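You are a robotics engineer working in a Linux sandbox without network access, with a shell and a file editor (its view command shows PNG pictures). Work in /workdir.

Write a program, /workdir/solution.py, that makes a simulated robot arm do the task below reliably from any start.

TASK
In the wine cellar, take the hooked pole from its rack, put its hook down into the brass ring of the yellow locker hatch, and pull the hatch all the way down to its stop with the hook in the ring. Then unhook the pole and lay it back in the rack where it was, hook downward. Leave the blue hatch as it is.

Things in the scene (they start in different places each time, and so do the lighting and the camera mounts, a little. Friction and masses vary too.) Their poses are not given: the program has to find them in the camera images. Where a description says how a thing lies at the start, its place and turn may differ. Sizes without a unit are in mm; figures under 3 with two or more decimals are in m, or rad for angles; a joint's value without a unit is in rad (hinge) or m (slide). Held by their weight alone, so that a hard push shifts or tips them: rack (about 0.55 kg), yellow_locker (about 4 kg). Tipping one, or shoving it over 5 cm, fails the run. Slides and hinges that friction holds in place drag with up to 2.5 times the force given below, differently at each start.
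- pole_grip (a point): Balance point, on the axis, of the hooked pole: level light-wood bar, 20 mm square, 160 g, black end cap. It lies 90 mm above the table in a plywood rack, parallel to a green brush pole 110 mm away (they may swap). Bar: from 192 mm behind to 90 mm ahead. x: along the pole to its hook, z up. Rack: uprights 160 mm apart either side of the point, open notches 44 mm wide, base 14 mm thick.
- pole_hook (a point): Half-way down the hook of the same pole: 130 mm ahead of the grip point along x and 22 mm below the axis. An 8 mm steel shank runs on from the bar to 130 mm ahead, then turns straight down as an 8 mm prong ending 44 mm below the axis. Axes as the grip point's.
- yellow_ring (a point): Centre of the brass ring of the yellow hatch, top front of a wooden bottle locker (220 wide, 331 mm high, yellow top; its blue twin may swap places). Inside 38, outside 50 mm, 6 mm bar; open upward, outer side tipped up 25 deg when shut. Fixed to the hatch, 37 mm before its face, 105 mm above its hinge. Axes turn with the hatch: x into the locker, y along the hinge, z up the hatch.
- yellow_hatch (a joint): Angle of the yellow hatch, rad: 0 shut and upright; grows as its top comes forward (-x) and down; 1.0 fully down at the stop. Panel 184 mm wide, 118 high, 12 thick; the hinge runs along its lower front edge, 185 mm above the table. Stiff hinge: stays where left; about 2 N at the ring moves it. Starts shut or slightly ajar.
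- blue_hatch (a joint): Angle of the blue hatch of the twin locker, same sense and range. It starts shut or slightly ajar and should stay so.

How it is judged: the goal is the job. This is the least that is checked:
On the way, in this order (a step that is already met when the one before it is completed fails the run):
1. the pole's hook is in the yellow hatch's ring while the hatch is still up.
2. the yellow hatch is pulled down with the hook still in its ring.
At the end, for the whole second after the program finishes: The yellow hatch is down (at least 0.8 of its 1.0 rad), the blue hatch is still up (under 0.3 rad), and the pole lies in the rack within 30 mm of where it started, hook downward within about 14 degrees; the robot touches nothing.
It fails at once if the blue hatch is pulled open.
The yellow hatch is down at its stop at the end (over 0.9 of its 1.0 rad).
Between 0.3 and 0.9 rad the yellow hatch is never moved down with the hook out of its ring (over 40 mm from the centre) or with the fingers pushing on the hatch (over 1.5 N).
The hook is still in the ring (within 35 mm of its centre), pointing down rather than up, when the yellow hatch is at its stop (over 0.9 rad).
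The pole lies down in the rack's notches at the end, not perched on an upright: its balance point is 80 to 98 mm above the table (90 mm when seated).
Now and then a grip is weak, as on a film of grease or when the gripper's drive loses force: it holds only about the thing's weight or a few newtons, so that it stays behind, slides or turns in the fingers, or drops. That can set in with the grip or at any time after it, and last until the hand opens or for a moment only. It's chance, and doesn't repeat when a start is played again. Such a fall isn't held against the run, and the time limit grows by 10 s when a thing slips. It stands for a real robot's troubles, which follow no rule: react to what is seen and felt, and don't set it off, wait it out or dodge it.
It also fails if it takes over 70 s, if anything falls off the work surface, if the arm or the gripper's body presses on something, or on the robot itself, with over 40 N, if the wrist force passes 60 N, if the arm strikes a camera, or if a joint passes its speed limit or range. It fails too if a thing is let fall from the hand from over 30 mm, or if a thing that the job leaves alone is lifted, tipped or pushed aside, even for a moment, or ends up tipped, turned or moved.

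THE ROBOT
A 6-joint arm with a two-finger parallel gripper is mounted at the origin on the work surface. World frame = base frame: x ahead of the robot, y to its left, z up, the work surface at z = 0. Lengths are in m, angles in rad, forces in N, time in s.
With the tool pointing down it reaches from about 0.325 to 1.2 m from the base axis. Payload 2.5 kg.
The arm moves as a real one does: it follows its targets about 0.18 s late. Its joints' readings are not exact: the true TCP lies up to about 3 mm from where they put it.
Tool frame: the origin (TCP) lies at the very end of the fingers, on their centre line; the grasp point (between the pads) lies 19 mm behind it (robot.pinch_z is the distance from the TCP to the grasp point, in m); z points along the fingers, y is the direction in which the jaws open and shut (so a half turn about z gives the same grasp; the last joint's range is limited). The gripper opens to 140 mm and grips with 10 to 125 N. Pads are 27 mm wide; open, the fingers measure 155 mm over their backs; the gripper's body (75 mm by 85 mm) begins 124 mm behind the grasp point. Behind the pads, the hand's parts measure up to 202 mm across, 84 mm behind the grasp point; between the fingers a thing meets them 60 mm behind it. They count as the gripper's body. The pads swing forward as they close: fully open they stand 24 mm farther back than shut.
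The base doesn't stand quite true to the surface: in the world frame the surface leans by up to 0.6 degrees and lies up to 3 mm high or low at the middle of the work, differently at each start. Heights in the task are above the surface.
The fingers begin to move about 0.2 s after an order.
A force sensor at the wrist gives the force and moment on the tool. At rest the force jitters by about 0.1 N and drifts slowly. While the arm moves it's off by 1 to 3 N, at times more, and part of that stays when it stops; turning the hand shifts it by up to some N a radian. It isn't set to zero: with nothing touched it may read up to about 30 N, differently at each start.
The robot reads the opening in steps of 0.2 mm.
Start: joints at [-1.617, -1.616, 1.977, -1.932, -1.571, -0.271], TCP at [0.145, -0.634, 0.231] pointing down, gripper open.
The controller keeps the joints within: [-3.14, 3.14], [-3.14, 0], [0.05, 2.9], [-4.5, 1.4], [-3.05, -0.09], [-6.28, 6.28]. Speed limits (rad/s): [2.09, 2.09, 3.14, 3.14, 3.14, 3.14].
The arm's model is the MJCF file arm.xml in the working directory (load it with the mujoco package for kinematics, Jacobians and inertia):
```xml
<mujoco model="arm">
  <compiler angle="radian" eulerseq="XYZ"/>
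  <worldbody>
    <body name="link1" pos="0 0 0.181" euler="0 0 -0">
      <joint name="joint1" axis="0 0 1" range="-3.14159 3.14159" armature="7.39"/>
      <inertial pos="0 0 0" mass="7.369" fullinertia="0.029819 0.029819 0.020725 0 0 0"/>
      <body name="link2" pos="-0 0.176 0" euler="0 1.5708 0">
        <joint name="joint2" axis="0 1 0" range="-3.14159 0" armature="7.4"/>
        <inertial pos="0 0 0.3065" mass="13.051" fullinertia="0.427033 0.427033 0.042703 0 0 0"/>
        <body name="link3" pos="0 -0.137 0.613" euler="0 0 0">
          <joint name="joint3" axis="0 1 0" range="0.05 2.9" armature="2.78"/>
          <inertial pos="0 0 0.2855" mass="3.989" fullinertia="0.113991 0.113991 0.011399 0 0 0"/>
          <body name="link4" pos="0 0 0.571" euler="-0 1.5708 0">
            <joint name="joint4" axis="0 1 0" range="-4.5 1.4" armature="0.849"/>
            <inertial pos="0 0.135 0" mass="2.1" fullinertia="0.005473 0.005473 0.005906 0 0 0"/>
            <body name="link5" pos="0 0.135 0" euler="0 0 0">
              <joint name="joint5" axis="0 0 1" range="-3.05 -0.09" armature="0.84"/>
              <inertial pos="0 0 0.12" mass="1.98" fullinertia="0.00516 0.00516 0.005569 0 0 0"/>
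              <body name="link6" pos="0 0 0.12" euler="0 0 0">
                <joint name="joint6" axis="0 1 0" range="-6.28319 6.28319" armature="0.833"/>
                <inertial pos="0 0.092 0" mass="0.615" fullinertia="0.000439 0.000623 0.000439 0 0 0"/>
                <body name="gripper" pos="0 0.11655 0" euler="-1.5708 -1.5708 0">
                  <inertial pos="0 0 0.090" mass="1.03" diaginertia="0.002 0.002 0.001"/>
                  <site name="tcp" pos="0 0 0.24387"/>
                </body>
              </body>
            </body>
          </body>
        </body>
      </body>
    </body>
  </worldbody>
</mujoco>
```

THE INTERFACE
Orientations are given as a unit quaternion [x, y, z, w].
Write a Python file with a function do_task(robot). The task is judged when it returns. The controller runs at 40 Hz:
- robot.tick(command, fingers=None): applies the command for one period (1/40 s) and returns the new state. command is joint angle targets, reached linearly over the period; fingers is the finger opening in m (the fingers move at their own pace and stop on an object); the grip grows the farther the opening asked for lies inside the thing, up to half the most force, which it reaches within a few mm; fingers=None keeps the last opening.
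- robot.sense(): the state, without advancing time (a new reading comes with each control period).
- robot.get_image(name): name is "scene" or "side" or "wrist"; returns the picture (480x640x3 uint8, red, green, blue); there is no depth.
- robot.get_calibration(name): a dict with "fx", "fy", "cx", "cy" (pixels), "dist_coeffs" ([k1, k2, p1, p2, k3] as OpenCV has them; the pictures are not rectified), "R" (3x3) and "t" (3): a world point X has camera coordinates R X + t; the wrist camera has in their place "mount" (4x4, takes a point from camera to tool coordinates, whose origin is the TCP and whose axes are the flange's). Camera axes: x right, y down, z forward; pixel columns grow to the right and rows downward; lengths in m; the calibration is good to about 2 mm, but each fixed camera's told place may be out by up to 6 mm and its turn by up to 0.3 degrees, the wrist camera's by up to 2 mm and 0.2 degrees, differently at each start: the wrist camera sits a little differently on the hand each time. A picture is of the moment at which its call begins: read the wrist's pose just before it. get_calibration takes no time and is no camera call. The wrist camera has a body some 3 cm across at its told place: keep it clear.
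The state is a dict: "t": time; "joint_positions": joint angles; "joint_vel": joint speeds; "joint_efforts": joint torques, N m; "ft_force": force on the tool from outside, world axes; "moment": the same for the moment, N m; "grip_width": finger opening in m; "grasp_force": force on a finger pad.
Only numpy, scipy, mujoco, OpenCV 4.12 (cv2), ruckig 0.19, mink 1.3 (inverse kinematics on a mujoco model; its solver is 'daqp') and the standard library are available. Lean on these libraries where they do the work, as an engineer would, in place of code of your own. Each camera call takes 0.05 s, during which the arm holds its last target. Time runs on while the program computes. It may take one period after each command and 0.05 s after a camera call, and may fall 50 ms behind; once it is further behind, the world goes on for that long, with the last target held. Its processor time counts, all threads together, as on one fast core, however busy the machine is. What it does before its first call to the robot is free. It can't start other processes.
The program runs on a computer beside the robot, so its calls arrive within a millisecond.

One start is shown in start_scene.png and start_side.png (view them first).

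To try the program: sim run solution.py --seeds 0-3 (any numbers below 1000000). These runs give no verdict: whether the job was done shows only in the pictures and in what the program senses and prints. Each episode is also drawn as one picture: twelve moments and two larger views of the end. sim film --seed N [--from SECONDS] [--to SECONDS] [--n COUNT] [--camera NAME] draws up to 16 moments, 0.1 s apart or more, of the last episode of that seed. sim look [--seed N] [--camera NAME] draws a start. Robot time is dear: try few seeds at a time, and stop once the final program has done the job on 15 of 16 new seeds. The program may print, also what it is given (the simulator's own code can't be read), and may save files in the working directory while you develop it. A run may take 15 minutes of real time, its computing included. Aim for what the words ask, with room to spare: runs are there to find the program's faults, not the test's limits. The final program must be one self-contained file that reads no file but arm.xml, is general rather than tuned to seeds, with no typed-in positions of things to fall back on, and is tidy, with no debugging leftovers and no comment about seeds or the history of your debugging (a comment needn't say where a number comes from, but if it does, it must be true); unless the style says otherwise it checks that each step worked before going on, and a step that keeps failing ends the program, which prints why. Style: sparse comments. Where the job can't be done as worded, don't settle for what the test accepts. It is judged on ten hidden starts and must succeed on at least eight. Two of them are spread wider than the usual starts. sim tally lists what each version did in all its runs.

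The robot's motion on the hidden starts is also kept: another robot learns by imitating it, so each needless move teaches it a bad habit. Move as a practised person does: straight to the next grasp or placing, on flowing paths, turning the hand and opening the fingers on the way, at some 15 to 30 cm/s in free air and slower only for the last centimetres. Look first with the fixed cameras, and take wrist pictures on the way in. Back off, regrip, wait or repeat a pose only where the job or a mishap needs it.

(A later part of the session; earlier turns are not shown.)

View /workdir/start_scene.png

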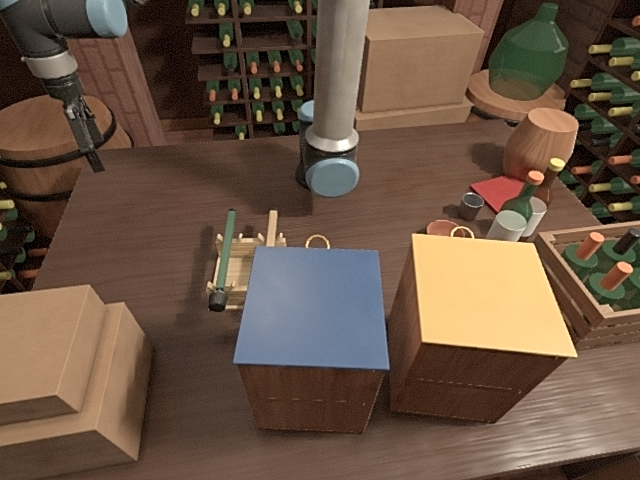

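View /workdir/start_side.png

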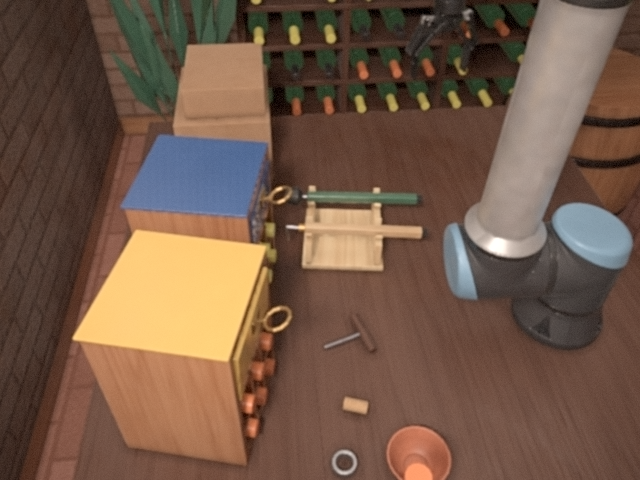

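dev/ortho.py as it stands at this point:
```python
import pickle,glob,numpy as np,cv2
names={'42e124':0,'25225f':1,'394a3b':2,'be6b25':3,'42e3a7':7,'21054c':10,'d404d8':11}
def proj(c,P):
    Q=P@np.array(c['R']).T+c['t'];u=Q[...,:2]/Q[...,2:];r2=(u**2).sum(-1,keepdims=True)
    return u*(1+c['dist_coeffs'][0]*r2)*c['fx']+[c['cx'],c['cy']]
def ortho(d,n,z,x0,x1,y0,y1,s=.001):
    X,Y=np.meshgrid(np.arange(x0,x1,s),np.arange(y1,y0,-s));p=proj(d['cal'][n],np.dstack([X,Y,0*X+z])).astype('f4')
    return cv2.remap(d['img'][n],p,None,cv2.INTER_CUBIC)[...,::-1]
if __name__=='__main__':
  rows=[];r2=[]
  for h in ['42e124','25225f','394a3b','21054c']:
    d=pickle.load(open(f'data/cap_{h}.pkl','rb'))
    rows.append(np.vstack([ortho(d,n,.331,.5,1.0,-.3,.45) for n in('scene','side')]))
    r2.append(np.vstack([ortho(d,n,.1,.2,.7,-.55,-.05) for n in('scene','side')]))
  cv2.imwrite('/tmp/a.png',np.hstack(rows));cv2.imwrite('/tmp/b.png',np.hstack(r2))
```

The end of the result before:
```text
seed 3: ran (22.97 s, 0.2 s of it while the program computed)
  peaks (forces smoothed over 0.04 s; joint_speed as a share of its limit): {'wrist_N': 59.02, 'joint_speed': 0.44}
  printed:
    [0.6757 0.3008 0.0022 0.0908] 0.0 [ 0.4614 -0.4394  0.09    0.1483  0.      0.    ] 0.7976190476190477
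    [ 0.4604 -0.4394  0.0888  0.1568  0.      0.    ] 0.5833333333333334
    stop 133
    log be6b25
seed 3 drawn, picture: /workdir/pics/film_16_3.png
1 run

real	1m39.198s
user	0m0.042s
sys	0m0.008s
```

View /workdir/pics/film_16_3.png

```bash
cd /workdir; cat > dev/show.py <<'E'
import sys,pickle,numpy as np,cv2,mujoco
np.set_printoptions(precision=3,suppress=True,linewidth=200)
d=pickle.load(open(f'data/log_{sys.argv[1]}.pkl','rb'))
m=mujoco.MjModel.from_xml_path('arm.xml');D=mujoco.MjData(m)
def fk(q): D.qpos[:]=q;mujoco.mj_kinematics(m,D);return D.site_xpos[0].copy()
t0,t1,k=(float(x) for x in sys.argv[2:5])
for q,f,s,c in d['T'][::int(k)]:
    if t0<=s['t']<=t1: print(f"{s['t']:.3f}",(fk(q)*1e3).round(1),(fk(s['joint_positions'])*1e3).round(1),s['ft_force'].round(1),s['moment'].round(2),f"{s['grip_width']*1e3:.1f} {s['grasp_force']:.1f} c{c*1e3:.0f}")
ims=[]
for i,(n,s,im) in enumerate(d['I']):
    if t0<=s['t']<=t1 and (n=='wrist' or len(sys.argv)>5):
        im=im[...,::-1].copy();cv2.putText(im,f"{i} {s['t']:.2f}",(5,25),0,.9,(255,255,255),2);ims.append(im)
if ims:
    c=3 if len(ims)<=9 else 4 if len(ims)<=16 else 6
    ims+=[ims[0]*0]*(-len(ims)%c)
    A=np.vstack([np.hstack(ims[i:i+c]) for i in range(0,len(ims),c)]);f=min(1,2000/A.shape[1])
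    cv2.imwrite('/tmp/a.png',cv2.resize(A,None,fx=f,fy=f,interpolation=cv2.INTER_AREA))
E
python dev/show.py be6b25 0 30 4
```

View /tmp/a.png

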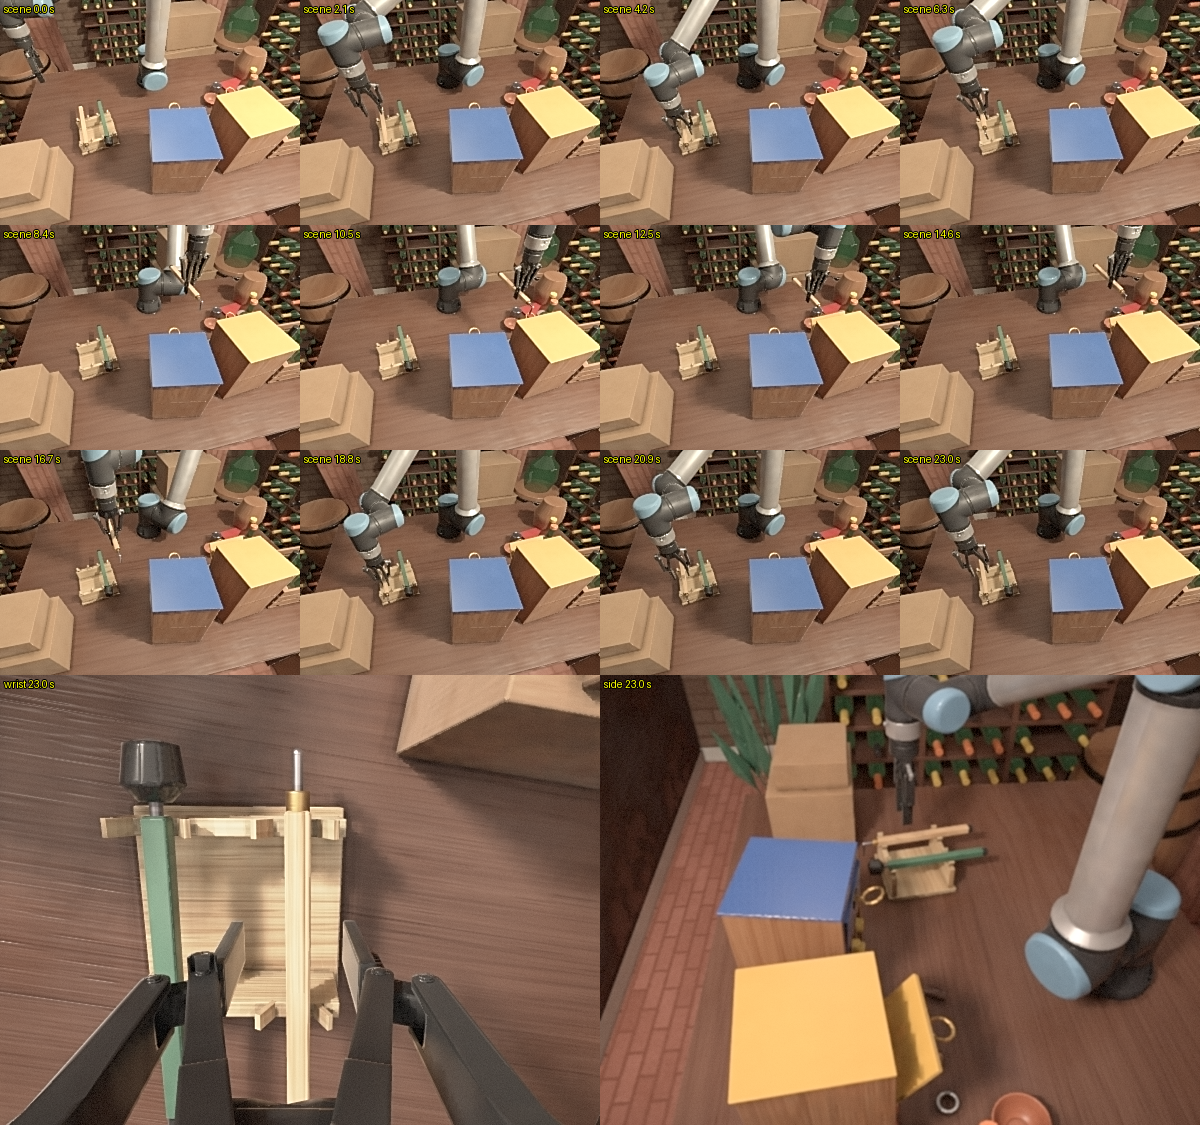

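```text
0.125 [ 145.1 -633.6  231.2] [ 144.9 -633.7  231.2] [3.9 0.1 0.5] [-0.01 -0.05  0.03] 140.1 0.0 c111
0.225 [ 147.5 -632.   231.4] [ 145.1 -633.5  231.2] [ 3.5 -0.1  0.4] [-0.02 -0.01  0.03] 140.1 0.0 c0
0.325 [ 152.5 -629.   231.9] [ 146.5 -632.7  231.3] [ 3.4 -0.2 -0.1] [-0.04 -0.    0.03] 136.0 0.0 c1
0.425 [ 162.8 -622.7  232.7] [ 150.2 -630.4  231.6] [ 3.2 -0.2 -0.6] [-0.06  0.03  0.03] 111.4 0.0 c0
0.575 [ 186.7 -608.   234.5] [ 162.8 -622.8  232.7] [ 2.1 -0.6  0.8] [-0.1   0.11  0.03] 74.0 0.0 c0
0.675 [ 205.2 -596.6  235.7] [ 176.1 -614.8  233.7] [3.2 0.2 0.1] [-0.04  0.02  0.03] 60.2 0.0 c0
0.775 [ 223.8 -585.2  236.6] [ 192.6 -604.8  234.8] [ 3.2 -0.4 -0.6] [-0.02 -0.02  0.04] 59.9 0.0 c0
0.925 [ 251.7 -568.1  237.4] [ 219.5 -588.4  236.3] [ 3.1 -0.3 -0.2] [-0.04  0.03  0.03] 59.9 0.0 c0
1.025 [ 270.3 -556.7  237.6] [ 237.7 -577.4  236.9] [3.3 0.7 0.1] [ 0.   -0.05  0.02] 59.9 0.0 c0
1.125 [ 288.9 -545.3  237.4] [ 256.2 -566.   237.3] [ 3.8 -0.  -0.7] [ 0.   -0.05  0.03] 59.9 0.0 c0
1.275 [ 316.7 -528.2  236.3] [ 284.2 -548.8  237.3] [2.8 0.  0. ] [-0.03  0.01  0.02] 59.9 0.0 c0
1.375 [ 335.3 -516.8  234.9] [ 302.6 -537.6  236.8] [ 3.3 -0.1  1. ] [ 0.01 -0.05  0.02] 59.9 0.0 c0
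1.475 [ 353.8 -505.4  232.8] [ 321.2 -526.2  235.7] [ 4.  -0.   0.1] [ 0.01 -0.04  0.01] 59.9 0.0 c0
1.625 [ 381.5 -488.4  227.9] [ 349.1 -509.   232.9] [ 2.4 -0.5  0.6] [-0.03  0.01  0.01] 59.9 0.0 c0
1.725 [ 399.8 -477.2  223. ] [ 367.4 -497.8  230.1] [ 4.3 -0.6  1.5] [-0.01 -0.04  0.01] 59.9 0.0 c0
1.825 [ 417.9 -466.1  216.3] [ 385.8 -486.6  226.1] [ 3.2 -0.3  0.7] [ 0.01 -0.05  0.01] 59.9 0.0 c0
1.975 [ 442.9 -450.7  200.4] [ 413.  -469.8  216.8] [ 3.3 -0.7  1. ] [-0.01 -0.03  0.01] 59.9 0.0 c0
2.075 [ 454.2 -443.8  186.6] [ 429.6 -459.8  207.7] [2.9 0.6 0.8] [ 0.05 -0.12  0.01] 59.9 0.0 c0
2.175 [ 459.8 -440.4  172.8] [ 443.4 -451.2  196. ] [ 3.4  0.8 -0.2] [ 0.07 -0.15  0.01] 59.9 0.0 c1
2.325 [ 461.4 -439.4  161.2] [ 455.5 -443.3  177.2] [ 4.1  0.3 -0.3] [ 0.06 -0.13 -0.  ] 59.9 0.0 c0
2.425 [ 461.4 -439.4  160. ] [ 458.9 -440.9  168.3] [ 3.6 -0.4 -0.3] [ 0.02 -0.09 -0.  ] 59.9 0.0 c1
2.525 [ 461.4 -439.4  160. ] [ 460.4 -439.9  163.4] [ 3.  -0.1 -0.2] [ 0.01 -0.07 -0.  ] 59.9 0.0 c0
2.675 [ 461.4 -439.4  160. ] [ 461.2 -439.5  160.8] [ 2.9  0.  -0.2] [ 0.   -0.05  0.01] 59.9 0.0 c0
2.825 [ 461.4 -439.4  159.7] [ 461.4 -439.4  160.2] [ 2.9 -0.1  0.1] [-0.   -0.05 -0.  ] 59.9 0.0 c0
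2.925 [ 461.3 -439.4  156.1] [ 461.4 -439.4  159.8] [ 3.  -0.3  0.3] [ 0.   -0.05  0.  ] 59.9 0.0 c0
3.025 [ 461.1 -439.4  145.6] [ 461.4 -439.5  157.5] [ 3.2 -0.4  0.8] [ 0.   -0.05  0.  ] 59.9 0.0 c0
3.125 [ 460.8 -439.4  128.1] [ 461.4 -439.7  150.7] [2.6 0.  0.9] [-0.   -0.05  0.  ] 59.9 0.0 c0
3.225 [ 460.5 -439.4  104.8] [ 461.3 -439.8  137.8] [ 3.  -0.8  1.2] [-0.   -0.05  0.  ] 59.9 0.0 c0
3.325 [ 460.4 -439.4   83.6] [ 461.1 -439.9  119.5] [ 3.1 -0.6  0.8] [-0.   -0.05 -0.01] 59.9 0.0 c0
3.425 [ 460.4 -439.4   69.4] [ 460.8 -439.8   99.6] [ 2.4  0.1 -0. ] [-0.   -0.05  0.  ] 59.9 0.0 c0
3.525 [ 460.4 -439.4   62.3] [ 460.6 -439.6   82.7] [ 2.9  0.1 -0.8] [-0.   -0.05 -0.01] 59.9 0.0 c1
3.625 [ 460.4 -439.4   60.8] [ 460.4 -439.4   71.3] [ 2.9 -0.5 -1.1] [-0.01 -0.04 -0.  ] 59.9 0.0 c0
3.725 [ 460.4 -439.4   60.8] [ 460.3 -439.3   65.1] [ 3.   0.2 -0.3] [ 0.   -0.04  0.  ] 59.9 0.0 c0
3.825 [ 460.4 -439.4   60.8] [ 460.3 -439.3   62.4] [ 3.1  0.1 -0.1] [ 0.   -0.05  0.01] 59.9 0.0 c0
3.975 [ 460.4 -439.4   60.8] [ 460.3 -439.4   61.2] [3.  0.1 0.2] [ 0.01 -0.05  0.  ] 59.9 0.0 c20
4.075 [ 460.4 -439.4   60.8] [ 460.4 -439.4   60.9] [2.9 0.2 0.2] [ 0.01 -0.05  0.  ] 59.9 0.0 c0
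4.175 [ 460.4 -439.4   60.8] [ 460.4 -439.4   60.8] [3.  0.2 0.1] [ 0.   -0.05  0.  ] 56.0 0.0 c0
4.275 [ 460.4 -439.4   60.8] [ 460.4 -439.4   60.8] [3.1 0.1 0.2] [ 0.   -0.05  0.  ] 31.3 0.0 c0
4.375 [ 460.4 -439.4   60.8] [ 460.5 -439.6   61.1] [ 2.7 -0.2  2.2] [-0.01  0.05  0.01] 18.1 61.2 c0
4.475 [ 460.4 -439.4   60.8] [ 460.5 -439.6   61.1] [2.6 0.3 4.2] [0.08 0.01 0.01] 18.1 61.5 c1
4.575 [ 460.4 -439.4   60.8] [ 460.5 -439.6   61.1] [2.6 0.3 4.2] [0.09 0.02 0.01] 18.1 61.5 c1
4.675 [ 460.4 -439.4   60.8] [ 460.5 -439.6   61.1] [2.5 0.2 4.3] [0.09 0.03 0.01] 18.1 61.5 c1
4.775 [ 460.4 -439.4   60.8] [ 460.5 -439.6   61.1] [2.6 0.3 4.2] [0.1  0.02 0.01] 18.1 61.5 c0
4.875 [ 460.4 -439.4   60.8] [ 460.5 -439.6   61.1] [2.6 0.3 4.2] [0.1  0.03 0.01] 18.1 61.5 c1
4.975 [ 460.4 -439.4   60.8] [ 460.5 -439.6   61.1] [2.6 0.3 4.3] [0.1  0.03 0.01] 18.1 61.5 c0
5.075 [ 460.4 -439.4   60.8] [ 460.5 -439.6   61.1] [2.6 0.2 4.2] [0.09 0.02 0.02] 18.1 61.5 c1
5.225 [ 460.4 -439.4   61. ] [ 460.5 -439.6   61.1] [2.5 0.3 4.2] [0.09 0.02 0.01] 18.1 61.5 c8
5.325 [ 460.4 -439.4   63.8] [ 460.4 -439.5   61.2] [ 2.9 -0.2 -1.1] [-0.02 -0.07  0.01] 18.1 61.0 c0
5.425 [ 460.4 -439.3   67.8] [ 460.3 -439.2   62.4] [ 2.9 -0.1 -1.4] [ 0.01 -0.07  0.  ] 18.1 61.0 c3
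5.525 [ 460.3 -439.2   73. ] [ 460.3 -439.2   65.3] [ 3.2 -0.  -1.7] [ 0.   -0.08 -0.  ] 18.1 61.0 c0
5.675 [ 460.3 -438.7   86.5] [ 460.3 -439.    72.7] [ 3.3 -0.2 -1.5] [-0.01 -0.08  0.  ] 18.1 61.0 c0
5.775 [ 460.2 -437.5  101.5] [ 460.2 -438.7   80.4] [ 3.5 -0.5 -2. ] [-0.01 -0.08 -0.  ] 18.1 61.0 c0
5.875 [ 460.  -434.9  123.4] [ 460.1 -437.9   92.3] [ 2.6  0.5 -2.8] [-0.02 -0.08 -0.  ] 18.1 61.0 c0
6.025 [ 459.2 -426.5  163.5] [ 460.1 -434.8  120.6] [ 2.5 -0.7 -2.7] [-0.11 -0.09  0.01] 18.1 61.0 c0
6.125 [ 458.4 -417.8  190.1] [ 459.8 -430.4  144.1] [ 3.1 -1.4 -2. ] [-0.07 -0.08  0.  ] 18.1 61.0 c0
6.225 [ 457.4 -406.5  215.7] [ 459.3 -423.7  169.7] [ 2.2 -0.6 -1.6] [-0.07 -0.08 -0.  ] 18.1 61.0 c0
6.375 [ 455.5 -384.5  251.2] [ 458.2 -408.8  208.4] [ 3.1 -0.4 -2.1] [-0.14 -0.09  0.  ] 18.1 61.0 c0
6.475 [ 453.9 -366.5  272.6] [ 457.  -395.5  232.2] [ 3. -1. -1.] [-0.08 -0.08  0.  ] 18.1 61.0 c0
6.575 [ 452.1 -346.3  291.8] [ 455.7 -379.5  255. ] [ 3.  -0.3 -0.5] [-0.07 -0.09  0.  ] 18.1 61.0 c0
6.725 [ 449.1 -312.3  316.2] [ 453.3 -350.8  285.7] [ 3.6 -0.5 -1.4] [-0.15 -0.09  0.  ] 18.1 61.0 c0
6.825 [ 446.9 -287.8  329.6] [ 451.4 -329.4  302.8] [ 2.8 -0.6 -1.5] [-0.05 -0.08 -0.  ] 18.1 61.0 c0
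6.925 [ 444.6 -262.3  340.8] [ 449.4 -306.1  318. ] [ 3.3 -0.3 -0.9] [-0.03 -0.08 -0.  ] 18.1 61.0 c1
7.075 [ 441.1 -222.7  354.1] [ 446.1 -268.5  336.9] [ 3.3 -1.4 -0.6] [-0.13 -0.08  0.  ] 18.1 61.0 c0
7.175 [ 438.7 -195.6  360.8] [ 443.9 -242.8  346.6] [ 2.7 -0.6 -1.4] [-0.03 -0.08 -0.  ] 18.1 61.0 c0
7.275 [ 436.3 -168.2  366. ] [ 441.6 -216.1  354.7] [ 3.1 -0.2 -1.4] [-0.   -0.08  0.  ] 18.1 61.0 c0
7.425 [ 432.6 -126.7  371.4] [ 438.  -175.   363.9] [ 3.2 -0.2 -1.5] [-0.11 -0.09  0.  ] 18.1 61.0 c0
7.525 [430.1 -98.9 373.7] [ 435.6 -147.9  368.2] [ 4.  -0.4 -1.5] [-0.01 -0.08  0.  ] 18.1 61.0 c0
7.625 [427.6 -71.1 375. ] [ 433.2 -120.1  371.3] [ 3.5  0.2 -1.3] [ 0.01 -0.08  0.  ] 18.1 61.0 c0
7.775 [423.9 -29.3 376.6] [429.5 -78.1 374.3] [ 2.5 -1.7 -1.5] [-0.09 -0.09  0.01] 18.1 61.0 c1
7.875 [421.4  -1.4 377.4] [427.1 -50.7 375.5] [ 2.9 -0.9 -0.5] [-0.   -0.08  0.  ] 18.1 61.0 c0
7.975 [419.   26.4 378.2] [424.6 -22.8 376.6] [ 2.5  0.1 -1.4] [ 0.01 -0.08  0.01] 18.1 61.0 c0
8.125 [415.2  68.3 379. ] [420.9  19.2 377.8] [ 3.1 -1.1 -0.6] [-0.08 -0.09  0.  ] 18.1 61.0 c0
8.225 [412.8  96.2 379.3] [418.5  46.7 378.4] [ 2.7 -0.  -1.2] [-0.   -0.08  0.  ] 18.1 61.0 c0
8.325 [410.3 124.  379.3] [416.   74.6 378.9] [ 3.3 -0.4 -0.9] [ 0.02 -0.09  0.01] 18.1 61.0 c1
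8.475 [406.6 165.9 378.7] [412.3 116.5 379.1] [ 3.2 -0.7 -0.6] [-0.06 -0.08  0.01] 18.1 61.0 c0
8.575 [404.1 193.7 377.6] [409.8 143.9 378.9] [ 4.  -0.1 -1.2] [ 0.01 -0.09  0.  ] 18.1 61.0 c1
8.675 [401.6 221.4 375.7] [407.4 171.8 378.2] [ 3.2 -0.1 -0.5] [ 0.02 -0.08 -0.  ] 18.1 61.0 c0
8.825 [398.6 255.7 370.6] [403.7 212.8 375.7] [ 2.4  0.3 -1.4] [ 0.05 -0.08 -0.  ] 18.1 61.0 c0
8.925 [397.4 269.4 365.8] [401.4 236.2 372.9] [ 3.6  0.4 -1.2] [ 0.17 -0.08 -0.01] 18.1 61.0 c0
9.025 [396.9 274.9 360.9] [399.4 254.5 368.9] [ 3.7  1.5 -1.2] [ 0.23 -0.07 -0.01] 18.1 61.0 c0
9.175 [396.8 275.4 359.2] [397.5 269.2 362.7] [ 3.1  0.5 -1.3] [ 0.15 -0.07 -0.  ] 18.1 61.0 c0
9.275 [396.8 275.4 359.2] [397.  272.9 360.6] [ 2.6 -0.  -1.5] [ 0.08 -0.08 -0.01] 18.1 61.0 c0
9.375 [396.8 275.4 359.2] [396.9 274.4 359.7] [ 2.7  0.1 -1.5] [ 0.05 -0.08  0.  ] 18.1 61.0 c1
9.675 [396.8 275.4 358.9] [396.8 275.3 359.1] [ 3.  -0.2 -1.3] [ 0.02 -0.08  0.  ] 18.1 61.0 c1
9.775 [396.8 275.4 355.3] [396.8 275.3 358.8] [ 2.9 -0.  -0.9] [ 0.02 -0.08  0.  ] 18.1 61.0 c0
9.875 [396.7 275.4 347.8] [396.8 275.4 356.7] [ 3.  -0.2 -0.7] [ 0.02 -0.08 -0.  ] 18.1 61.0 c0
9.975 [396.6 275.4 339.8] [396.8 275.4 351.7] [ 3.1 -0.2 -1.1] [ 0.02 -0.08  0.  ] 18.1 61.0 c0
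10.075 [396.5 275.3 331.8] [396.7 275.4 345. ] [ 3.4  0.5 -1.4] [ 0.03 -0.09  0.01] 18.1 61.0 c0
10.175 [396.4 275.3 323.8] [396.6 275.4 337.5] [ 2.9 -0.2 -1.1] [ 0.02 -0.09 -0.  ] 18.1 61.0 c0
10.275 [396.3 275.3 315.8] [396.5 275.3 329.7] [ 3.4 -0.6 -1.2] [ 0.02 -0.09 -0.  ] 18.1 61.0 c0
10.375 [396.2 275.3 307.8] [396.4 275.3 321.8] [ 2.8  0.4 -1.5] [ 0.02 -0.08 -0.  ] 18.1 61.0 c0
10.475 [396.1 275.3 299.8] [396.2 275.3 313.8] [ 2.7 -0.3 -1.4] [ 0.02 -0.08  0.  ] 18.1 61.0 c0
10.575 [396.  275.3 292.2] [396.1 275.3 305.8] [ 3.   0.1 -1.6] [ 0.02 -0.09  0.  ] 18.1 61.0 c0
10.675 [395.9 275.3 288.7] [396.  275.3 298.3] [ 2.8 -0.2 -2.2] [ 0.03 -0.09 -0.  ] 18.1 61.0 c0
10.775 [395.9 275.3 288.5] [395.8 275.3 292.9] [ 3.  -0.  -2.2] [ 0.02 -0.09  0.  ] 18.1 61.0 c0
10.875 [395.9 275.3 288.5] [395.8 275.3 290.2] [ 3.1 -0.1 -1.3] [ 0.01 -0.09  0.  ] 18.1 61.0 c0
10.975 [395.9 275.3 288.5] [395.8 275.3 289.1] [ 3.1  0.  -1.2] [ 0.03 -0.09  0.  ] 18.1 61.0 c0
11.125 [395.5 275.3 288.5] [395.8 275.3 288.5] [ 3.2  0.1 -1.2] [ 0.03 -0.09 -0.01] 18.1 61.0 c0
11.225 [392.9 275.  288.4] [395.4 275.2 288.4] [ 3.3 -0.  -1. ] [ 0.02 -0.12  0.01] 18.1 61.0 c0
11.325 [389.  274.7 288.3] [394.2 275.1 288.5] [ 7.1 -0.5 -2.4] [-0.14 -1.38 -0.09] 18.1 60.8 c0
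11.425 [383.3 274.1 287.6] [391.3 274.8 288.4] [ 7.3 -0.5 -2.3] [-0.18 -1.42 -0.1 ] 18.1 60.8 c0
11.525 [377.9 273.7 285.2] [387.  274.4 287.9] [ 7.1 -0.5 -2. ] [-0.19 -1.45 -0.1 ] 18.1 60.8 c0
11.675 [370.3 273.  280.5] [379.4 273.7 285.3] [ 7.  -0.9 -2.2] [-0.19 -1.45 -0.11] 18.1 60.8 c4
11.775 [365.4 272.5 277. ] [374.5 273.3 282.7] [ 7.3 -1.  -2.2] [-0.19 -1.57 -0.11] 18.1 60.8 c0
11.875 [360.7 272.1 273.4] [369.5 272.8 279.6] [ 8.1 -0.5 -2.3] [-0.2  -1.64 -0.1 ] 18.1 60.8 c0
11.975 [356.4 271.7 269.2] [364.7 272.4 276.1] [ 8.1 -0.5 -2.5] [-0.2  -1.72 -0.12] 18.1 60.8 c0
12.075 [352.6 271.3 264.6] [360.2 272.  272.3] [ 8.3 -1.1 -2.6] [-0.2  -1.81 -0.11] 18.1 60.8 c0
12.225 [347.3 270.9 257.3] [354.2 271.4 265.7] [ 8.3 -0.7 -2. ] [-0.16 -1.99 -0.1 ] 18.1 60.8 c0
12.325 [344.  270.6 252.3] [350.6 271.1 261.1] [ 9.3 -0.5 -2.3] [-0.13 -2.13 -0.1 ] 18.1 60.8 c0
12.425 [340.9 270.3 247.2] [347.1 270.8 256.2] [ 9.7 -0.7 -2.6] [-0.13 -2.3  -0.11] 18.1 60.8 c1
12.525 [337.8 270.  242. ] [343.9 270.5 251.3] [10.4 -0.4 -2.6] [-0.11 -2.62 -0.11] 18.1 60.8 c0
12.675 [333.3 269.6 234.3] [339.3 270.  243.6] [12.6 -0.2 -3.6] [-0.08 -3.32 -0.11] 18.1 60.8 c4
12.775 [339.3 270.  244.9] [337.8 269.8 241.1] [10.6 -0.6 -3.7] [-0.11 -2.72 -0.11] 18.1 60.8 c0
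12.875 [339.3 270.  251.6] [338.3 269.9 243.1] [ 4.1 -0.2 -2.1] [-0.05 -0.49 -0.03] 18.1 61.0 c0
12.975 [339.3 270.  261.4] [338.6 269.9 247.8] [ 3.5  0.2 -2.3] [ 0.02 -0.09  0.  ] 18.1 61.0 c0
13.075 [339.3 270.  271.4] [339.  270.  255.2] [ 3.1 -0.5 -1.4] [ 0.02 -0.08  0.  ] 18.1 61.0 c0
13.175 [339.3 270.  281.4] [339.2 270.  264.2] [ 3.3  0.  -1.7] [ 0.02 -0.09  0.  ] 18.1 61.0 c0
13.275 [339.3 270.  291.4] [339.3 270.  273.8] [ 2.9 -0.9 -1.5] [ 0.02 -0.08  0.  ] 18.1 61.0 c0
13.375 [339.3 270.  301.4] [339.3 270.  283.6] [ 4.  -0.4 -0.8] [ 0.02 -0.08  0.01] 18.1 61.0 c0
13.475 [339.3 270.  311.4] [339.3 270.  293.6] [ 3.6 -0.2 -1.2] [ 0.02 -0.08  0.  ] 18.1 61.0 c0
13.575 [339.3 270.  321.4] [339.3 270.1 303.5] [ 2.9 -0.2 -2.5] [ 0.02 -0.09  0.  ] 18.1 61.0 c0
13.675 [339.3 270.  330.1] [339.3 270.1 313.5] [ 2.9 -0.2 -1.2] [ 0.02 -0.08  0.  ] 18.1 61.0 c0
13.775 [339.3 270.  333.4] [339.4 270.1 322.5] [ 2.9 -0.5 -0. ] [ 0.02 -0.08  0.  ] 18.1 61.0 c0
13.875 [339.3 270.  333.6] [339.4 270.1 328.6] [ 3.  -0.4 -0.9] [ 0.02 -0.08  0.  ] 18.1 61.0 c0
13.975 [339.3 270.  333.6] [339.3 270.  331.5] [ 2.9  0.2 -1.1] [ 0.02 -0.08  0.  ] 18.1 61.0 c0
14.075 [339.3 270.  333.6] [339.3 270.  332.7] [ 2.7  0.2 -1.1] [ 0.02 -0.08  0.01] 18.1 61.0 c0
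14.325 [338.8 270.  333.5] [339.2 270.  333.4] [ 3.1  0.2 -1.4] [ 0.02 -0.09  0.01] 18.1 61.0 c0
14.425 [335.3 269.4 332.6] [338.8 270.  333.3] [ 3.5  0.1 -1.2] [ 0.03 -0.13  0.  ] 18.1 61.0 c0
14.525 [326.2 265.6 330.2] [336.5 269.4 332.8] [ 3.6  0.8 -1.2] [ 0.08 -0.19  0.  ] 18.1 61.0 c0
14.625 [315.5 255.1 326.6] [330.7 266.9 331.2] [ 3.6  0.6 -1.4] [ 0.16 -0.16 -0.  ] 18.1 61.0 c0
14.725 [307.4 236.2 322.9] [322.3 259.7 328.7] [ 2.6  1.3 -0.7] [ 0.21 -0.08  0.  ] 18.1 61.0 c0
14.825 [303.4 210.2 319.3] [314.3 245.8 325.6] [ 2.4  1.  -1.1] [ 0.22 -0.01 -0.  ] 18.1 61.0 c0
14.925 [303.1 182.4 316.4] [308.8 225.2 322.4] [ 2.1  0.3 -1.4] [ 0.14  0.   -0.  ] 18.1 61.0 c0
15.025 [305.1 154.6 314. ] [306.3 200.6 319.3] [ 2.  -0.6 -2. ] [ 0.06 -0.   -0.  ] 18.1 61.0 c0
15.125 [308.6 126.9 312. ] [306.4 174.3 316.5] [ 3.3  0.2 -0.8] [ 0.03 -0.03  0.  ] 18.1 61.0 c0
15.225 [313.1  99.3 310.2] [308.5 147.3 314. ] [ 2.1 -0.1 -1.3] [ 0.03 -0.05  0.  ] 18.1 61.0 c0
15.325 [318.4  71.9 308.6] [312.  120.1 311.9] [ 2.9 -0.1 -1.4] [ 0.01 -0.06  0.  ] 18.1 61.0 c0
15.425 [324.3  44.5 307.1] [316.5  93.  310. ] [ 3.1  0.3 -1.1] [ 0.01 -0.06  0.  ] 18.1 61.0 c0
15.525 [330.6  17.3 305.8] [321.8  65.9 308.3] [ 3.5 -0.1 -1.4] [ 0.01 -0.06  0.  ] 18.1 61.0 c0
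15.625 [337.4  -9.8 304.6] [327.7  38.8 306.9] [ 4.   0.2 -1. ] [ 0.01 -0.08  0.  ] 18.1 61.0 c0
15.725 [344.5 -36.9 303.5] [334.1  11.7 305.6] [ 3.8 -0.5 -1.1] [ 0.   -0.08  0.01] 18.1 61.0 c0
15.825 [351.9 -63.9 302.4] [340.8 -15.3 304.4] [ 2.9 -0.4 -2.3] [ 0.   -0.08 -0.  ] 18.1 61.0 c0
15.925 [359.6 -90.8 301.3] [347.9 -42.2 303.3] [ 3.4 -0.7 -1.3] [ 0.01 -0.08  0.  ] 18.1 61.0 c0
16.025 [ 367.3 -117.6  299.9] [355.2 -69.2 302.3] [ 2.9 -0.7 -1.8] [ 0.01 -0.07  0.01] 18.1 61.0 c1
16.125 [ 375.1 -144.4  297.8] [362.7 -96.1 301.1] [ 2.4 -0.4 -1.7] [ 0.01 -0.08  0.  ] 18.1 61.0 c0
16.225 [ 382.8 -171.2  294.7] [ 370.3 -123.   299.4] [ 3.9 -0.6 -0.3] [ 0.01 -0.08 -0.  ] 18.1 61.0 c0
16.325 [ 390.5 -197.8  290.7] [ 377.9 -149.8  297. ] [ 3.4 -0.5 -1.4] [ 0.01 -0.09  0.  ] 18.1 61.0 c0
16.425 [ 398.2 -224.2  285.6] [ 385.5 -176.5  293.7] [ 1.8 -0.4 -1.1] [ 0.   -0.08 -0.  ] 18.1 61.0 c0
16.525 [ 405.7 -250.4  279.1] [ 393.1 -203.1  289.4] [ 2.7 -0.8 -1.5] [-0.   -0.08  0.  ] 18.1 61.0 c0
16.625 [ 413.2 -276.1  271.2] [ 400.7 -229.5  283.9] [ 2.6  0.3 -0.5] [-0.   -0.08 -0.  ] 18.1 61.0 c0
16.725 [ 420.5 -301.4  261.5] [ 408.1 -255.6  277.1] [ 3.2 -0.8 -0.6] [-0.01 -0.08  0.  ] 18.1 61.0 c1
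16.825 [ 427.5 -325.8  249.7] [ 415.5 -281.3  268.6] [ 3.5 -0.1 -2. ] [-0.01 -0.09 -0.  ] 18.1 61.0 c0
16.925 [ 434.2 -349.   235.7] [ 422.6 -306.3  258.3] [ 3.   1.1 -0.5] [-0.02 -0.09 -0.  ] 18.1 61.0 c0
17.025 [ 440.5 -370.6  219.1] [ 429.5 -330.3  245.9] [ 3.3 -0.6 -0.4] [-0.03 -0.1  -0.  ] 18.1 61.0 c0
17.125 [ 446.1 -390.1  199.9] [ 436.  -353.1  231.2] [ 3.5 -0.1 -1.3] [-0.05 -0.09  0.  ] 18.1 61.0 c0
17.225 [ 450.9 -406.7  177.9] [ 442.  -374.1  213.8] [ 4.  -0.7 -1.1] [-0.06 -0.1  -0.  ] 18.1 61.0 c1
17.325 [ 454.8 -420.   153.7] [ 447.3 -392.7  193.8] [ 3.6 -1.2 -1.2] [-0.08 -0.1  -0.  ] 18.1 61.0 c1
17.425 [ 457.5 -429.6  127.9] [ 451.8 -408.4  171.4] [ 2.7 -1.2 -1.4] [-0.09 -0.11  0.  ] 18.1 61.0 c0
17.525 [ 459.2 -435.3  104.4] [ 455.3 -420.7  147.1] [ 2.7 -0.7 -1.8] [-0.11 -0.11  0.  ] 18.1 61.0 c0
17.625 [ 459.9 -437.8   87.2] [ 457.6 -429.   123.2] [ 2.7 -0.7 -2. ] [-0.1  -0.11 -0.  ] 18.1 61.0 c0
17.725 [ 460.2 -438.7   77.5] [ 458.9 -434.1  103.1] [ 4.3 -0.6 -1.6] [-0.08 -0.11  0.  ] 18.1 61.0 c1
17.825 [ 460.3 -439.    72.6] [ 459.6 -436.6   88.5] [ 2.8  0.6 -2.6] [-0.04 -0.09  0.  ] 18.1 61.0 c0
17.925 [ 460.3 -439.1   70.5] [ 459.9 -437.9   79.4] [ 3.4  0.  -1.9] [-0.01 -0.1   0.  ] 18.1 61.0 c1
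18.025 [ 460.3 -439.2   68.5] [ 460.  -438.5   74.1] [ 3.  -0.5 -1.4] [-0.01 -0.08  0.  ] 18.1 61.0 c1
18.125 [ 460.3 -439.2   66.5] [ 460.2 -438.8   70.7] [ 3.1 -0.5 -1.2] [-0.01 -0.09  0.  ] 18.1 61.0 c0
18.225 [ 460.3 -439.3   65. ] [ 460.2 -439.    68.2] [ 3.6 -0.4 -1. ] [-0.01 -0.09 -0.  ] 18.1 61.0 c0
18.325 [ 460.3 -439.3   64. ] [ 460.2 -439.1   66.3] [ 3.7 -0.2 -0.9] [-0.01 -0.08 -0.  ] 18.1 61.0 c0
18.425 [ 460.3 -439.3   63. ] [ 460.3 -439.1   64.9] [ 3.4 -0.4 -1.3] [-0.01 -0.09 -0.01] 18.1 61.0 c0
18.525 [ 460.3 -439.3   62. ] [ 460.3 -439.2   63.7] [ 3.7 -0.4 -1.2] [-0.   -0.09 -0.01] 18.1 61.0 c0
18.625 [ 460.4 -439.3   61. ] [ 460.3 -439.2   62.7] [ 3.5 -0.1 -1.2] [ 0.   -0.08 -0.  ] 18.1 61.0 c0
18.725 [ 460.4 -439.4   60. ] [ 460.3 -439.2   61.6] [ 3.4  0.1 -1.4] [ 0.01 -0.08  0.  ] 18.1 61.0 c0
18.825 [ 460.4 -439.4   59. ] [ 460.4 -439.5   61. ] [ 0.2  4.4 14.4] [ 1.49  1.02 -0.04] 18.1 62.7 c0
18.925 [ 460.4 -439.4   58. ] [ 460.8 -440.1   60.8] [-3.4  9.1 31. ] [ 3.14  2.26 -0.04] 18.1 64.6 c0
19.025 [ 460.4 -439.4   57.8] [ 461.1 -440.6   60.7] [-6.3 12.5 44. ] [ 4.42  3.26 -0.04] 18.1 66.1 c0
19.125 [ 460.4 -439.4   57.8] [ 461.3 -441.    60.6] [-7.8 14.4 50.2] [ 5.02  3.73 -0.04] 18.1 66.8 c0
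19.225 [ 460.4 -439.4   57.8] [ 461.4 -441.1   60.6] [-8.5 14.9 52.6] [ 5.24  3.92 -0.04] 18.1 67.1 c1
19.375 [ 460.4 -439.4   57.8] [ 461.4 -441.2   60.6] [-9.3 16.2 55.1] [ 5.66  4.23 -0.05] 18.1 67.3 c12
19.475 [ 460.4 -439.4   57.8] [ 461.4 -441.2   60.6] [-9.4 16.4 55.4] [ 5.74  4.29 -0.05] 18.1 67.4 c0
19.575 [ 460.4 -439.4   57.8] [ 461.4 -441.2   60.4] [ 4.2 -2.6  1.9] [-0.4  -0.17 -0.  ] 22.2 0.0 c0
19.675 [ 460.4 -439.4   57.8] [ 460.4 -439.5   58.1] [3.2 0.1 0.2] [ 0.02 -0.03 -0.  ] 46.8 0.0 c0
19.775 [ 460.4 -439.4   57.8] [ 460.4 -439.4   57.8] [ 3.3 -0.2  0.4] [-0.   -0.05  0.  ] 59.9 0.0 c0
19.875 [ 460.4 -439.4   57.8] [ 460.4 -439.4   57.8] [3.3 0.  0.4] [ 0.   -0.05  0.  ] 59.9 0.0 c0
19.975 [ 460.4 -439.4   57.8] [ 460.4 -439.4   57.8] [3.3 0.  0.4] [ 0.   -0.05  0.  ] 59.9 0.0 c0
20.075 [ 460.4 -439.4   57.8] [ 460.4 -439.4   57.8] [3.3 0.1 0.4] [-0.   -0.06  0.  ] 59.9 0.0 c0
20.175 [ 460.4 -439.4   57.8] [ 460.4 -439.4   57.8] [3.3 0.  0.3] [ 0.   -0.04  0.  ] 59.9 0.0 c0
20.275 [ 460.4 -439.4   60.2] [ 460.3 -439.4   57.9] [ 3.2 -0.   0.1] [-0.   -0.05 -0.  ] 59.9 0.0 c0
20.375 [ 460.4 -439.4   68.9] [ 460.3 -439.3   59.4] [ 2.9  0.1 -0.5] [ 0.   -0.05  0.  ] 59.9 0.0 c0
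20.475 [ 460.4 -439.4   84.7] [ 460.2 -439.2   64.9] [ 3.2 -0.1 -0.9] [ 0.   -0.04 -0.  ] 59.9 0.0 c0
20.575 [ 460.4 -439.4  107.1] [ 460.2 -439.2   76. ] [ 3.2 -0.4 -1. ] [-0.   -0.05 -0.  ] 59.9 0.0 c0
20.675 [ 460.4 -439.4  129.9] [ 460.4 -439.5   93.1] [ 2.5 -0.7 -0.3] [ 0.   -0.05  0.  ] 59.9 0.0 c0
20.775 [ 460.4 -439.4  146.4] [ 460.6 -439.8  113.3] [ 2.6 -0.6 -0.1] [ 0.   -0.05  0.  ] 59.9 0.0 c0
20.875 [ 460.4 -439.4  155.8] [ 460.7 -440.   131.6] [3.3 0.6 1.4] [ 0.   -0.06  0.01] 59.9 0.0 c0
20.975 [ 460.4 -439.4  158.6] [ 460.7 -439.9  145.2] [3.4 0.2 0.7] [ 0.   -0.04 -0.  ] 59.9 0.0 c0
21.075 [ 460.4 -439.4  158.8] [ 460.6 -439.8  152.9] [ 2.8 -0.   0.8] [-0.   -0.04 -0.  ] 59.9 0.0 c0
21.175 [ 460.4 -439.4  158.8] [ 460.5 -439.6  156.4] [ 3.2 -0.1  0.5] [ 0.   -0.04 -0.  ] 59.9 0.0 c0
21.275 [ 460.4 -439.4  158.8] [ 460.4 -439.5  157.9] [ 3.  -0.2  0.4] [-0.   -0.05 -0.  ] 59.9 0.0 c0
```

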